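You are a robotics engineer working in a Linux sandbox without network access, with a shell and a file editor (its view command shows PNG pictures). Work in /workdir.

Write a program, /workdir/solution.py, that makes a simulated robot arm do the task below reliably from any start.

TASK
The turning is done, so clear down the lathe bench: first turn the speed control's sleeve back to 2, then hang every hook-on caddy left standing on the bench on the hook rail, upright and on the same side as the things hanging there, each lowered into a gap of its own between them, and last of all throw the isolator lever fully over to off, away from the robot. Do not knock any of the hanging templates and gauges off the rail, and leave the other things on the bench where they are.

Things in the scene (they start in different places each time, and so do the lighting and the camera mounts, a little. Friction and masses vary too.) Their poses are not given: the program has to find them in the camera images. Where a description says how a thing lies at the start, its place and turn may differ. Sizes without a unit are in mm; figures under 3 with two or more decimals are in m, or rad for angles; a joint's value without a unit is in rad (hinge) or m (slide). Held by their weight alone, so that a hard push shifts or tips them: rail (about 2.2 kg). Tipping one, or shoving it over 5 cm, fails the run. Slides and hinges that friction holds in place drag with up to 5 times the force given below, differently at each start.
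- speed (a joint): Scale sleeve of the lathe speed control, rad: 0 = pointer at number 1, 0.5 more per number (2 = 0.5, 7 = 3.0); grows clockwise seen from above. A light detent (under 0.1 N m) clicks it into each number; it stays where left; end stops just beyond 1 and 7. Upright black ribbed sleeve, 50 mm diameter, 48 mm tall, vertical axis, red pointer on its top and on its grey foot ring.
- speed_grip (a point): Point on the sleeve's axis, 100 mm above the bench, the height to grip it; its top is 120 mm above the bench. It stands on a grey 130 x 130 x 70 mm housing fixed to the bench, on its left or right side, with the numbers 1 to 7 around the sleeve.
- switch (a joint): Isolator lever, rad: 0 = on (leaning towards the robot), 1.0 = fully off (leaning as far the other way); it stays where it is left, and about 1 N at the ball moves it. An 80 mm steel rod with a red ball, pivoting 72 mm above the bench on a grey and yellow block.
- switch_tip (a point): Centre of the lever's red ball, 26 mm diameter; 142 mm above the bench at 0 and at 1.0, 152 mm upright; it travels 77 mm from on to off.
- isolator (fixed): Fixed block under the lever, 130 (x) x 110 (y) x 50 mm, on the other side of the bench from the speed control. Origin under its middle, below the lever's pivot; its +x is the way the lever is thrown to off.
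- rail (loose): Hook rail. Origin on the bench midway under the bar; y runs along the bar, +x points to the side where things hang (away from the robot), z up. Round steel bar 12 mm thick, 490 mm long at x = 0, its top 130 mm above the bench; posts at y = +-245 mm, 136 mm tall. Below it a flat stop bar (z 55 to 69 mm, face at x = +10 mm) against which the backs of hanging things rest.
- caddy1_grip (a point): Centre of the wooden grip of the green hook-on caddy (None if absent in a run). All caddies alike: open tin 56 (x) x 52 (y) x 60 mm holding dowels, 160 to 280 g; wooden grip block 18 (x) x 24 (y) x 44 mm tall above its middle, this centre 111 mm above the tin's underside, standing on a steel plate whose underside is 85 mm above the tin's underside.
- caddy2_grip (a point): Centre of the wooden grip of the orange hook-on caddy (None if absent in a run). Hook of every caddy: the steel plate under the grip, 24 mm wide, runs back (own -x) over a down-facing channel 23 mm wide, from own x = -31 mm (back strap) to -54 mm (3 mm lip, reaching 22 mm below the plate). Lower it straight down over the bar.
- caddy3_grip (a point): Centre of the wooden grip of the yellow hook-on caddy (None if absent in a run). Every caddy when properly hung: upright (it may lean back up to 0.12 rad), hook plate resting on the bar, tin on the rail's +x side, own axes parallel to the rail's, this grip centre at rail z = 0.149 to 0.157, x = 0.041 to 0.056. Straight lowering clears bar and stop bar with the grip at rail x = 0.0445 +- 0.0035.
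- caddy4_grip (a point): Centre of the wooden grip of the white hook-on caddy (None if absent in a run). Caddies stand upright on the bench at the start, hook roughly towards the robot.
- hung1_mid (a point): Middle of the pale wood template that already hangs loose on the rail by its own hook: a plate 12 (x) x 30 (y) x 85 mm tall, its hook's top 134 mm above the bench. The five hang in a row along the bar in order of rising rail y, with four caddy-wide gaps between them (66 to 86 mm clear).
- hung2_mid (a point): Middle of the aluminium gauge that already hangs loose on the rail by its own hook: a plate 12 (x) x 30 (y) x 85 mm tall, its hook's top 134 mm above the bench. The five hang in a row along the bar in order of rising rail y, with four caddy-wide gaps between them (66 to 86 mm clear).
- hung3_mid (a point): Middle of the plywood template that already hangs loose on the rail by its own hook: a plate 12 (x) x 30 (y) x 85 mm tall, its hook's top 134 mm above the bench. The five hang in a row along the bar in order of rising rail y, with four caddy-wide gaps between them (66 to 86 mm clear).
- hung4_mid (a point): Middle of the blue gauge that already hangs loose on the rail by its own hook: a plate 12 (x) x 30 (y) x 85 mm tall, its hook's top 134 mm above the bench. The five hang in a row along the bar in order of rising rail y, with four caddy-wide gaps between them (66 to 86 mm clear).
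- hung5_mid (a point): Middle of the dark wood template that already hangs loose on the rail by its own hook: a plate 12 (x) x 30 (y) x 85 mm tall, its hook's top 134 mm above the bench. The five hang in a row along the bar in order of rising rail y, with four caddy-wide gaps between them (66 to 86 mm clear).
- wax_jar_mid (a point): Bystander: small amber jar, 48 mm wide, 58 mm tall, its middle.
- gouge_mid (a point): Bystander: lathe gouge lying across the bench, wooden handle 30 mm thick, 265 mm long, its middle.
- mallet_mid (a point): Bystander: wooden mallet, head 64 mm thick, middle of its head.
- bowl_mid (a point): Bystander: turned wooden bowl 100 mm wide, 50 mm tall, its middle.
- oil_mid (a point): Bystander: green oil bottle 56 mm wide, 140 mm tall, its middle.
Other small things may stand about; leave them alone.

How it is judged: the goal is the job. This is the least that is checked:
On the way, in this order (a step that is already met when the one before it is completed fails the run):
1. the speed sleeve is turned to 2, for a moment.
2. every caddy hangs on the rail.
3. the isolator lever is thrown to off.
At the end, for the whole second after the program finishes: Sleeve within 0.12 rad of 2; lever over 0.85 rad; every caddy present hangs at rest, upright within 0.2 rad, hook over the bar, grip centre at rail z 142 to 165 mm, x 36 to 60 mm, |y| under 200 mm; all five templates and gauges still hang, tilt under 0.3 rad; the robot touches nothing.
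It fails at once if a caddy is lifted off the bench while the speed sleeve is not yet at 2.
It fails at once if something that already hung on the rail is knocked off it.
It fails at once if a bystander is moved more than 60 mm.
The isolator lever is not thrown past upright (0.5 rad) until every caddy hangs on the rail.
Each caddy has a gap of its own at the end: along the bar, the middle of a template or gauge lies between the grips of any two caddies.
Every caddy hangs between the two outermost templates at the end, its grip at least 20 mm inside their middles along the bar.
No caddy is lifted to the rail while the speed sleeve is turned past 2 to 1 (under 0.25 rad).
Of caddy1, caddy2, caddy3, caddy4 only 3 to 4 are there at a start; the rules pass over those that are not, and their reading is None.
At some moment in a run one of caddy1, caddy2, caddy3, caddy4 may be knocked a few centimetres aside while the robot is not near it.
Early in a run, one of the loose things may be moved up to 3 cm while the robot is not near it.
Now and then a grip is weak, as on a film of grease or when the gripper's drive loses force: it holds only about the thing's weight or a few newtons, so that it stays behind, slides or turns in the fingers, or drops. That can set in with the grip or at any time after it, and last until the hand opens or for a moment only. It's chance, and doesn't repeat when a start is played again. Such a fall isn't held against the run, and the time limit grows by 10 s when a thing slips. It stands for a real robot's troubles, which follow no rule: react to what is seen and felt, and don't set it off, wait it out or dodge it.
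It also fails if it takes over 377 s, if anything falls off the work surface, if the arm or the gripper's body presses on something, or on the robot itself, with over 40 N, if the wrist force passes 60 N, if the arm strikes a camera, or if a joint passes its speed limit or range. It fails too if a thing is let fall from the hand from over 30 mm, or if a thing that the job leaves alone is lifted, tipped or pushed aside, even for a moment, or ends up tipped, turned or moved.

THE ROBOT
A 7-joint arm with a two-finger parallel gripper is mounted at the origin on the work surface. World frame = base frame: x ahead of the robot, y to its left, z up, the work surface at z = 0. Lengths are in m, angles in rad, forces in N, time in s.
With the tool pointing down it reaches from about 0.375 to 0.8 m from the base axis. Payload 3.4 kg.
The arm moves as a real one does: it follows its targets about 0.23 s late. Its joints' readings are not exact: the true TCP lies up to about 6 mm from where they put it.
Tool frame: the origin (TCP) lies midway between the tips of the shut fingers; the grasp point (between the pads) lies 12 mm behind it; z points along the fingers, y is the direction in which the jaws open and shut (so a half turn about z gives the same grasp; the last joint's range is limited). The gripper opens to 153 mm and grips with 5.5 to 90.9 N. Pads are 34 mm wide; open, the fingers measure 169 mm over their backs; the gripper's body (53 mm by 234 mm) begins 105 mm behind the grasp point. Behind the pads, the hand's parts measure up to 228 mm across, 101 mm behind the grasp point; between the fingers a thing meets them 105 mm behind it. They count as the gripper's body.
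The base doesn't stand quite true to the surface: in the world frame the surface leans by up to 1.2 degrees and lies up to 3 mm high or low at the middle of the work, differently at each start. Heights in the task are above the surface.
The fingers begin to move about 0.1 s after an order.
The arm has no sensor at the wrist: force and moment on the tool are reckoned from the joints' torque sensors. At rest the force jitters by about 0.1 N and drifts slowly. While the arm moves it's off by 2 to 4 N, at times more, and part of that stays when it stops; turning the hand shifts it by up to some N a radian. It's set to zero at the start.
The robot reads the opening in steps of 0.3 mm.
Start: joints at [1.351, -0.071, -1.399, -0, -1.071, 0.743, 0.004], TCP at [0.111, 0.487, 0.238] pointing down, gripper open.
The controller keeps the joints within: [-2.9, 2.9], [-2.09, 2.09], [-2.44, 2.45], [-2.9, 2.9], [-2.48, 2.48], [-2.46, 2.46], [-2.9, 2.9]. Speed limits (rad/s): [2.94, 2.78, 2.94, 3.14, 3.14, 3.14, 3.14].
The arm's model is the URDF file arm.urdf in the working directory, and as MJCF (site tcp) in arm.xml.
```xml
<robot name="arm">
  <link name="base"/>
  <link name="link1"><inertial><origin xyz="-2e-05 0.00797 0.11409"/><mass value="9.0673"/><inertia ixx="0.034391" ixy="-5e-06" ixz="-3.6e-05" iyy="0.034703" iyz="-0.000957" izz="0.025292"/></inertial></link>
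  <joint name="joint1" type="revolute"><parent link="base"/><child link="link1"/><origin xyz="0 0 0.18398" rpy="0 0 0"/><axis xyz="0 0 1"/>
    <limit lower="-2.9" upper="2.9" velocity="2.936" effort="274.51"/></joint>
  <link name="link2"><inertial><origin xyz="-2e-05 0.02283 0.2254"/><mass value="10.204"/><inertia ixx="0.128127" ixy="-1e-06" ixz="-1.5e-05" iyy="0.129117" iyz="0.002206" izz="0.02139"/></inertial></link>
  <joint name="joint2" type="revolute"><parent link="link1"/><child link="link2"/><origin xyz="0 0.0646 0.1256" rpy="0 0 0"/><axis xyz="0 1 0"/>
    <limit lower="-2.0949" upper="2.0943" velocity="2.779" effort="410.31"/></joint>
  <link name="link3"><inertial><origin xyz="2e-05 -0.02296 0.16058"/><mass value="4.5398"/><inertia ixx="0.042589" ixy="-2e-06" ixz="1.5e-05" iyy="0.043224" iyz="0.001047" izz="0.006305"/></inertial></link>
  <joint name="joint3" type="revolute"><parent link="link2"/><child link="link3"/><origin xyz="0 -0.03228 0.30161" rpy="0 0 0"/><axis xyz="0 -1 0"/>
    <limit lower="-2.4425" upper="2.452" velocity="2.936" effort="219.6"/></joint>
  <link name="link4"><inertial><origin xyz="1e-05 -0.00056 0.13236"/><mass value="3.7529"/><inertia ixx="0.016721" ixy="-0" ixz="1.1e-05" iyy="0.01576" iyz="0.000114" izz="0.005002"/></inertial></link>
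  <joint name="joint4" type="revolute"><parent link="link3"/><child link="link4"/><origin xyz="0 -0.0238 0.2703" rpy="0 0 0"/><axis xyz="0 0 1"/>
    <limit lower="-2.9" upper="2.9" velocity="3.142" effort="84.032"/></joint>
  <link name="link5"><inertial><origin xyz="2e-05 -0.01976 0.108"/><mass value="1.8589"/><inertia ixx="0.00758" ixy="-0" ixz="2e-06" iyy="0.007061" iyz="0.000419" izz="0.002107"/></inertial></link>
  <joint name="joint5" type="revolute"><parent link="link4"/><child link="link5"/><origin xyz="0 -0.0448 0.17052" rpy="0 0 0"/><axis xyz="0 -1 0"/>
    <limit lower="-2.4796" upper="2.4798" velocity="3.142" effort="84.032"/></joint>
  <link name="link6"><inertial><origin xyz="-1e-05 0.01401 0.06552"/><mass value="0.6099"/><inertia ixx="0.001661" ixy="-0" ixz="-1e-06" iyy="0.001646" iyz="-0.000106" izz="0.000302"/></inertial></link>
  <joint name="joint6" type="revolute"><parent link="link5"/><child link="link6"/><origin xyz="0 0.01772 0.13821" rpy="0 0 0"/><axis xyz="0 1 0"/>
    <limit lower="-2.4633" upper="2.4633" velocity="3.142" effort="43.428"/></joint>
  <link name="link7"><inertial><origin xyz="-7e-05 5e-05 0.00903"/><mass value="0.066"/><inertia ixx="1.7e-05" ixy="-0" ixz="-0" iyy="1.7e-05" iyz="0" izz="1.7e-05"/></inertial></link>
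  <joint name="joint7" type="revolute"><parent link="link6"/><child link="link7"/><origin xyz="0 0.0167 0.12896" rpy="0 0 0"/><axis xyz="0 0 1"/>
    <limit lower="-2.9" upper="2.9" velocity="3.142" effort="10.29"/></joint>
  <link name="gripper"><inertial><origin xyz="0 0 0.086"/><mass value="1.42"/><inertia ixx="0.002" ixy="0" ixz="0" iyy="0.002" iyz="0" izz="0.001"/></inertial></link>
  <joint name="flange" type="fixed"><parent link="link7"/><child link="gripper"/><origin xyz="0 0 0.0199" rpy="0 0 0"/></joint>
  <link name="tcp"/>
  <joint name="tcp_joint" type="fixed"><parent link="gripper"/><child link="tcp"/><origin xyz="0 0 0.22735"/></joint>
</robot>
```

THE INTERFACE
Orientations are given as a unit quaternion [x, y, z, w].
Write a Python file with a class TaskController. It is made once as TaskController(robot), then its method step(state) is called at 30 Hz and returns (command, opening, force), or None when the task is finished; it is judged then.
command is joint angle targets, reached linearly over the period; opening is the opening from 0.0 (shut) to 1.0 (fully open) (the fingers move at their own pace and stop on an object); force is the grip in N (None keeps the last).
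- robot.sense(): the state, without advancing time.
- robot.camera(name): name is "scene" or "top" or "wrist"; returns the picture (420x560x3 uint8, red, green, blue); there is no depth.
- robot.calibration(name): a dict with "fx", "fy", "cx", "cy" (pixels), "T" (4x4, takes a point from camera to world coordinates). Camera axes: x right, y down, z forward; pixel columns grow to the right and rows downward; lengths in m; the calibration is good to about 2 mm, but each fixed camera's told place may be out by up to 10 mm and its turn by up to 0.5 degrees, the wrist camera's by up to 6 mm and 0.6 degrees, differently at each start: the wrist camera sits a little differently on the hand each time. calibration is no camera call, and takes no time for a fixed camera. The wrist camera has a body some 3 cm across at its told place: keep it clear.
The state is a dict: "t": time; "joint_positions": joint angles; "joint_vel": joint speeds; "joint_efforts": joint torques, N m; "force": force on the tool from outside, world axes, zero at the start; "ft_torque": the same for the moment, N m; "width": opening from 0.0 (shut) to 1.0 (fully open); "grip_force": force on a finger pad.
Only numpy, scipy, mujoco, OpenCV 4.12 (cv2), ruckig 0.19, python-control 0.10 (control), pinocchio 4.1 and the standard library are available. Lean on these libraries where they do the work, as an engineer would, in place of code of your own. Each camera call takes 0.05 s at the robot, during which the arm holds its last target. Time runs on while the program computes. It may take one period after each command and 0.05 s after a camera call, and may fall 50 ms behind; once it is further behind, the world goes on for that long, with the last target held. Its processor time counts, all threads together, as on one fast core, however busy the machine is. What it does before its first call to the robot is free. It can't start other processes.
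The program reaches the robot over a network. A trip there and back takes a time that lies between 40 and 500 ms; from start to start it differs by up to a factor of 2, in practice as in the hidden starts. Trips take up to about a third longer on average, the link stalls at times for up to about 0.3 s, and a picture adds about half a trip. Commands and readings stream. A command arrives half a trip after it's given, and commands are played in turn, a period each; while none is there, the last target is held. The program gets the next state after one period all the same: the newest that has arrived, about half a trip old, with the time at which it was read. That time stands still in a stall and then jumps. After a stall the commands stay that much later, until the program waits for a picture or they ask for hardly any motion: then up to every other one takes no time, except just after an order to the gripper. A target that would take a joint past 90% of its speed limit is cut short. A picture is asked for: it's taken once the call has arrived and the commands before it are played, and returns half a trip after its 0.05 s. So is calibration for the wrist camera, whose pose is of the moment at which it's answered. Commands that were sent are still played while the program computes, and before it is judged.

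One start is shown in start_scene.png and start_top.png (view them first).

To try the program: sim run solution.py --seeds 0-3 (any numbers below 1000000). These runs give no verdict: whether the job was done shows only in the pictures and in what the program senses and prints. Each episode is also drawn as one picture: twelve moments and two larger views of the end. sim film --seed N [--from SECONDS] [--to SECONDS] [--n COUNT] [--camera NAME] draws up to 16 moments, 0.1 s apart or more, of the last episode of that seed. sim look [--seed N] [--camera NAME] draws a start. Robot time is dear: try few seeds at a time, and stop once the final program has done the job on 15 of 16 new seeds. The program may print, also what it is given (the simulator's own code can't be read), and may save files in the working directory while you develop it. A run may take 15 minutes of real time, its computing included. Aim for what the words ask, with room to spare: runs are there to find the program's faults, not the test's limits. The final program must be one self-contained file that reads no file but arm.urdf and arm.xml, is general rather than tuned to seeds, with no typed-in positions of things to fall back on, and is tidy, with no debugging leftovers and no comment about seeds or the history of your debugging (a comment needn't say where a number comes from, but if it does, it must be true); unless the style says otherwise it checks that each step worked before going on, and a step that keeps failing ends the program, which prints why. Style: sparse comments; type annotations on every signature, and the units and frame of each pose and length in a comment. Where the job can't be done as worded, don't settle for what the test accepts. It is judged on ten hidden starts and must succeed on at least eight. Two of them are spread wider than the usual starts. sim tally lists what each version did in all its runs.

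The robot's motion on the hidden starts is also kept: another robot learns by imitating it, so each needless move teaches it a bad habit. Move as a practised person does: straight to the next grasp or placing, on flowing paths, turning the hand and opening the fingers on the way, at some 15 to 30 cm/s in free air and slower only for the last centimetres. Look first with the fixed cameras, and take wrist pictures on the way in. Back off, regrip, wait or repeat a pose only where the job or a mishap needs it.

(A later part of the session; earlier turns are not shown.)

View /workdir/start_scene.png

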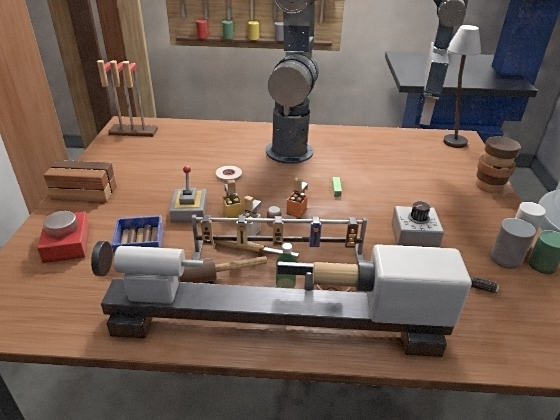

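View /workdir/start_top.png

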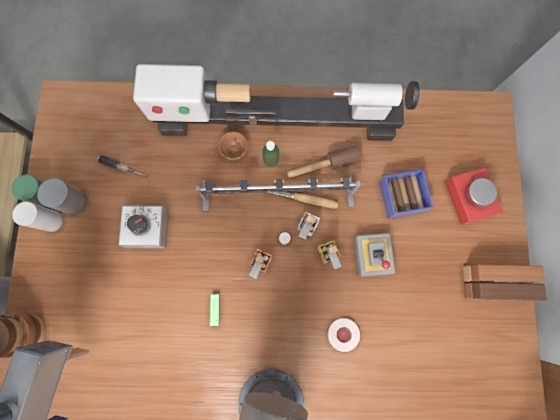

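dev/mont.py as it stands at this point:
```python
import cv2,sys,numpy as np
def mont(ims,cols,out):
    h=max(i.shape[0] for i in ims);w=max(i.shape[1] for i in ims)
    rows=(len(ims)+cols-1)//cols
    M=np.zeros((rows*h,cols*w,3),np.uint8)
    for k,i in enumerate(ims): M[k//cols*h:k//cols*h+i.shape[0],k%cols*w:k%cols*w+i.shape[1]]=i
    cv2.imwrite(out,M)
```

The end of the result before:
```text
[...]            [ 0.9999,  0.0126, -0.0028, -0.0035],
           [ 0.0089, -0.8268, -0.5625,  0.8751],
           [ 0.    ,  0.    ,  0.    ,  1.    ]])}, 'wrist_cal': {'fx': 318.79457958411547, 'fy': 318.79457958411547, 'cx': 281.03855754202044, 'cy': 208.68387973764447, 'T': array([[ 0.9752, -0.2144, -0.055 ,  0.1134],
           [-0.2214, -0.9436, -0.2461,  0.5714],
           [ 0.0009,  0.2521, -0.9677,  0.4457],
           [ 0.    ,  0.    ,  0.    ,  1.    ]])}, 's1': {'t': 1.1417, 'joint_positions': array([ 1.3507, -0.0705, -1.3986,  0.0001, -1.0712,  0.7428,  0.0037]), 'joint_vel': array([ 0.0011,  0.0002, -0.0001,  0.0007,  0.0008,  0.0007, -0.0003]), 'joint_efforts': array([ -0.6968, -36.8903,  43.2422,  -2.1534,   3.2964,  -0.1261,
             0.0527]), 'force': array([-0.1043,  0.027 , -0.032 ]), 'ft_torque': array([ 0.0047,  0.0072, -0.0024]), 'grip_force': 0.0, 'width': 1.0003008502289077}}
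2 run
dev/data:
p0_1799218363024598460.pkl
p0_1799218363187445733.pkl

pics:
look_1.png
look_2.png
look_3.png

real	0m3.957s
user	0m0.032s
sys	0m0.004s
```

```bash
cd /workdir; cat > dev/px.py <<'E'
import pickle,glob,numpy as np,cv2,mujoco
np.set_printoptions(precision=4,suppress=True)
m=mujoco.MjModel.from_xml_path('/workdir/arm.xml');dd=mujoco.MjData(m)
def fk(q):
    dd.qpos[:]=q;mujoco.mj_kinematics(m,dd);T=np.eye(4);T[:3,:3]=dd.site_xmat[0].reshape(3,3);T[:3,3]=dd.site_xpos[0];return T
def back(c,u,v,z):
    r=c['T'][:3,:3]@[(u-c['cx'])/c['fx'],(v-c['cy'])/c['fy'],1];o=c['T'][:3,3];return o+r*(z-o[2])/r[2]
if __name__=='__main__':
  for k,f in enumerate(sorted(glob.glob('/workdir/dev/data/p0_*'))):
    d=pickle.load(open(f,'rb'));T=fk(d['s1']['joint_positions']);print(T);print(np.linalg.inv(T)@d['wrist_cal']['T'], d['top_cal']['T'][:3,3])
    cv2.imwrite(f'/workdir/dev/t{k}.png',cv2.resize(d['top'][110:350,100:460,::-1],None,fx=4,fy=4,interpolation=cv2.INTER_CUBIC))
    cv2.imwrite(f'/workdir/dev/w{k}.png',cv2.resize(d['wrist'][:,:,::-1],None,fx=2.5,fy=2.5,interpolation=cv2.INTER_CUBIC))
E
python dev/px.py
```

View /workdir/dev/t0.png

View /workdir/dev/w0.png

```text
[[-0.2219 -0.9751 -0.0002  0.1109]
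 [-0.9751  0.2219 -0.0005  0.4874]
 [ 0.0006  0.0001 -1.      0.2383]
 [ 0.      0.      0.      1.    ]]
[[-0.0006  0.9678  0.2516 -0.0823]
 [-1.     -0.0003 -0.0011  0.0162]
 [-0.001  -0.2516  0.9678 -0.2074]
 [ 0.      0.      0.      1.    ]] [ 0.3428 -0.0147  1.247 ]
[[-0.2219 -0.9751 -0.0004  0.1108]
 [-0.9751  0.2219 -0.0014  0.4871]
 [ 0.0015  0.0001 -1.      0.2378]
 [ 0.      0.      0.      1.    ]]
[[-0.0005  0.9678  0.2516 -0.0823]
 [-1.     -0.0003 -0.0011  0.0162]
 [-0.001  -0.2516  0.9678 -0.2074]
 [ 0.      0.      0.      1.    ]] [ 0.345  -0.0418  1.2278]
```

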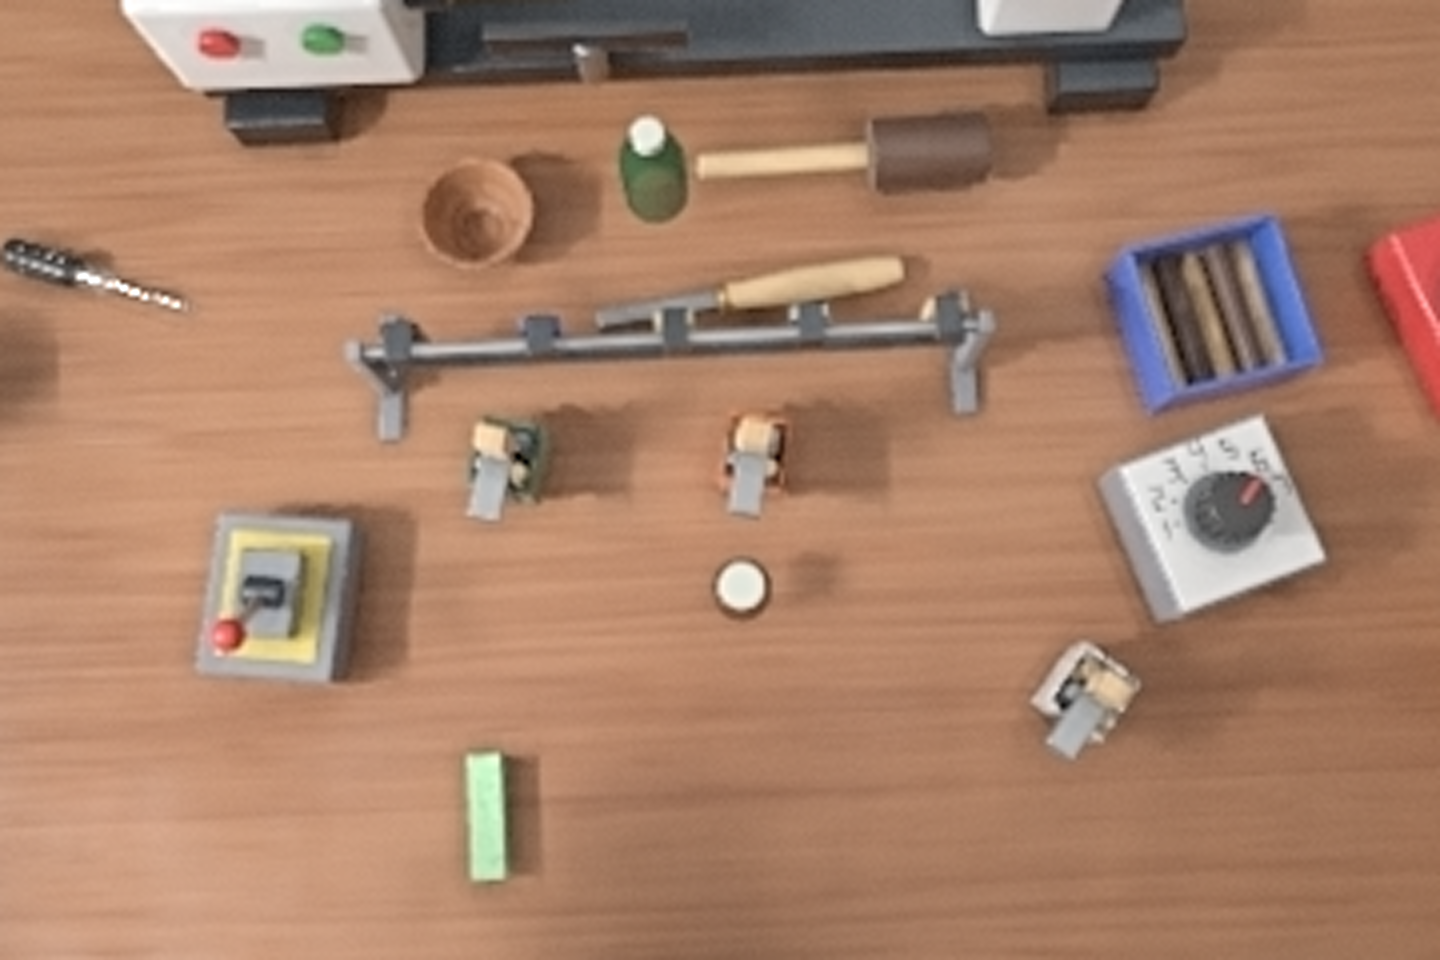

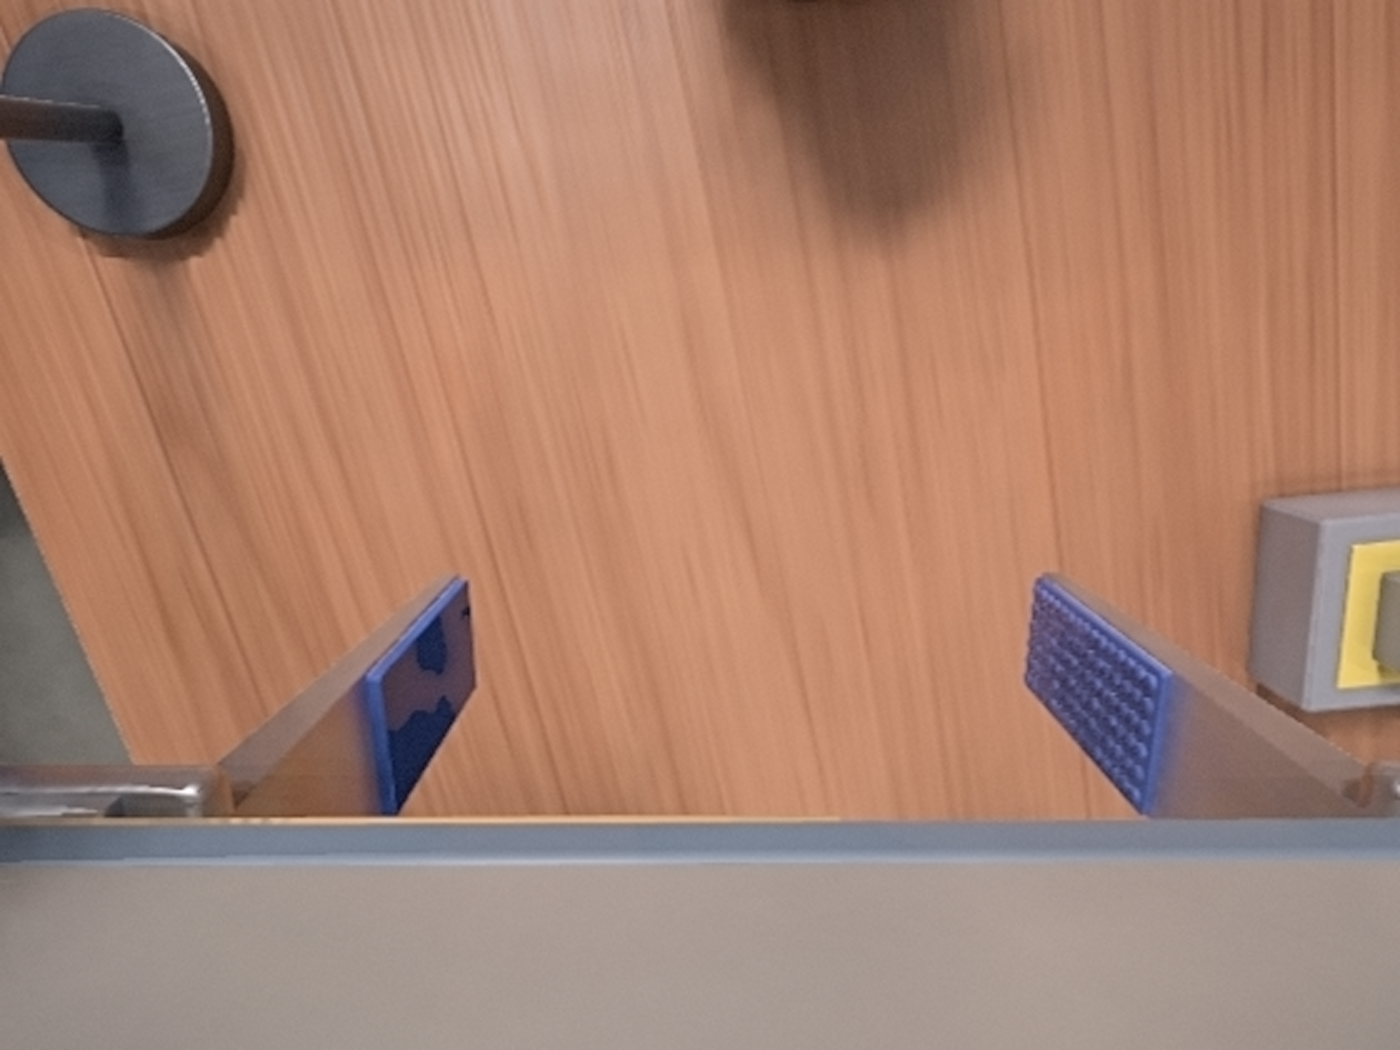

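```bash
cd /workdir; cat > dev/probe1.py <<'E'
import numpy as np, pickle, time, os, mujoco
from scipy.spatial.transform import Rotation as Rot
m=mujoco.MjModel.from_xml_path('/workdir/arm.xml');dd=mujoco.MjData(m)
def fk(q):
    dd.qpos[:]=q;mujoco.mj_kinematics(m,dd);mujoco.mj_comPos(m,dd);T=np.eye(4);T[:3,:3]=dd.site_xmat[0].reshape(3,3);T[:3,3]=dd.site_xpos[0];return T
def Rdown(yaw): return Rot.from_euler('z',yaw).as_matrix()@np.diag([-1,1,-1.])
def ik(q,p,R):
    q=q.copy()
    for i in range(4):
        T=fk(q);J=np.zeros((6,7));mujoco.mj_jacSite(m,dd,J[:3],J[3:],0)
        e=np.r_[p-T[:3,3],Rot.from_matrix(R@T[:3,:3].T).as_rotvec()]
        Ji=np.linalg.pinv(J,1e-4);g=np.zeros(7);g[3]=-q[3];g[4]=-(q[4]+q[5]+0.33)*.3;g[5]=g[4]
        q+=Ji@e+(np.eye(7)-Ji@J)@g*0.05
    return q
def back(c,uv,z):
    u,v=(uv[0]+.5)/4-.5+100,(uv[1]+.5)/4-.5+110
    r=c['T'][:3,:3]@[(u-c['cx'])/c['fx'],(v-c['cy'])/c['fy'],1];o=c['T'][:3,3];return o+r*(z-o[2])/r[2]
class TaskController:
    def __init__(s, robot):
        s.r=robot;s.log=[];s.pics=[];s.st=robot.sense();s.q=s.st['joint_positions'].copy();T=fk(s.q)
        s.x=np.r_[T[:3,3],np.arctan2(-T[1,0],-T[0,0])];s.w=1.;s.f=20.;s.g=s.run();print(os.getcwd(),globals().get('__file__'))
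    def move(s,x,v=.25):
        x=np.array(x,float);d=x-s.x;x0=s.x.copy();n=int(30*max(.5,1.5*np.linalg.norm(d[:3])/v,abs(d[3])*1.2))
        for i in range(1,n+1):
            u=i/n;s.x=x0+d*(10*u**3-15*u**4+6*u**5);s.q=ik(s.q,s.x[:3],Rdown(s.x[3]));yield
    def wait(s,n):
        for i in range(n): yield
    def pic(s,name,cam='wrist'):
        yield from s.wait(12)
        im=s.r.camera(cam);st=s.r.sense();c=s.r.calibration(cam)
        s.pics.append(dict(name=name,im=im,cal=c,st=st,qc=s.q.copy(),cam=cam));print(name,st['t'],s.q.round(2),(fk(st['joint_positions'])[:3,3]-s.x[:3]).round(4),st['force'].round(1))
    def run(s):
        c=s.r.calibration('top');yield from s.pic('top','top');yield from s.pic('scene','scene');yield from s.pic('start')
        sl=back(c,(1237,505),.12);ball=back(c,(226,635),.142);a=back(c,(353,350),.136);b=back(c,(987,320),.136)
        ry=np.arctan2(*(a-b)[1::-1])-np.pi/2;rc=(a+b)/2;rx=np.array([np.cos(ry),np.sin(ry),0]);ryv=(a-b)/np.linalg.norm(a-b)
        def cad(g,p):
            g=back(c,g,.133);p=back(c,p,.089);return g,np.arctan2(*(g-p)[1::-1])
        print(sl,ball,rc,ry,np.linalg.norm(a-b))
        yield from s.move([ball[0],ball[1],.23,np.pi/2]);yield from s.pic('lever')
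        g,y=cad((490,438),(483,520));s.w=.4
        yield from s.move([g[0],g[1],.2,y+np.pi/2]);yield from s.pic('green')
        p=rc+rx*.045+ryv*.05
        yield from s.move([p[0],p[1],.26,ry+np.pi/2]);yield from s.pic('rail26')
        yield from s.move([p[0],p[1],.18,ry+np.pi/2]);yield from s.pic('rail18')
        g,y=cad((757,430),(743,515))
        yield from s.move([g[0],g[1],.18,y+np.pi/2]);yield from s.pic('orange')
        g,y=cad((1108,685),(1060,750))
        yield from s.move([g[0],g[1],.18,y+np.pi/2]);yield from s.pic('white');s.w=.6
        yield from s.move([sl[0],sl[1],.18,0]);yield from s.pic('sleeve')
        s.w=0;yield from s.wait(25);yield from s.pic('shut')
        pickle.dump((s.log,s.pics),open('/workdir/dev/data/p1.pkl','wb'))
    def step(s,st):
        s.st=st
        try: next(s.g)
        except StopIteration: return None
        s.log.append((st,s.q.copy(),s.w));return s.q,s.w,s.f
E
sim run dev/probe1.py --seeds 1; cd dev; python -c "
import pickle,cv2
from mont import *
log,pics=pickle.load(open('data/p1.pkl','rb'))
ims=[cv2.resize(p['im'][:,:,::-1],None,fx=1.7,fy=1.7,interpolation=cv2.INTER_CUBIC) for p in pics[3:]]
mont(ims[:4],2,'m1.png');mont(ims[4:],2,'m2.png')"
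```

View /workdir/dev/m1.png

View /workdir/dev/m2.png

```text
seed 1: ran (21.06 s)
  peaks (forces smoothed over 0.04 s; joint_speed as a share of its limit): {'wrist_N': 1.63, 'joint_speed': 0.45}
  printed:
    /workdir /workdir/dev/probe1.py
    top 0.6417 [ 1.35 -0.07 -1.4   0.   -1.07  0.74  0.  ] [-0.  0.  0.] [-0.  0.  0.]
    scene 1.4 [ 1.35 -0.07 -1.4   0.   -1.07  0.74  0.  ] [-0.  0.  0.] [-0.1  0.   0.1]
    start 2.1417 [ 1.35 -0.07 -1.4   0.   -1.07  0.74  0.  ] [-0.  0.  0.] [-0.1  0.1  0.1]
    [ 0.48082794 -0.38993563  0.12      ] [0.41280959 0.36838012 0.142     ] [0.62784674 0.03501098 0.136     ] 0.006134969203612117 0.48756472517873667
    lever 4.975 [ 0.73  0.1  -1.25 -0.   -1.05  0.75 -0.84] [-0.0006  0.0002  0.0001] [0.7 1.4 0.3]
    green 7.4 [ 0.31  0.19 -1.21 -0.   -1.03  0.71 -1.03] [-0.0002  0.0006  0.0001] [0.3 0.3 0.4]
    rail26 9.2917 [ 0.13  0.55 -0.65 -0.   -1.05  0.89 -1.45] [-0.0008  0.0004 -0.0002] [1.1 1.9 0. ]
    rail18 10.7417 [ 0.13  0.55 -0.8  -0.   -1.08  0.71 -1.45] [0.0009 0.0001 0.0018] [2.1 1.5 0.1]
    orange 12.6083 [-0.05  0.11 -1.32 -0.   -1.07  0.63 -1.4 ] [ 0.001   0.0005 -0.0001] [0.2 1.2 1.3]
    white 15.525 [-0.66 -0.26 -1.69 -0.   -1.03  0.68 -1.66] [0.0003 0.0004 0.    ] [-1.3 -0.8 -0.3]
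    sleeve 17.6583 [-0.68  0.3  -1.13 -0.   -0.97  0.74 -0.68] [-0.0004  0.0004  0.0002] [-7.5  1.2 -0.6]
    shut 19.4417 [-0.68  0.3  -1.13 -0.   -0.97  0.74 -0.68] [ 0.  0. -0.] [-7.5  1.4 -0.1]
seed 1 drawn, picture: /workdir/pics/film_3_1.png
1 run
```

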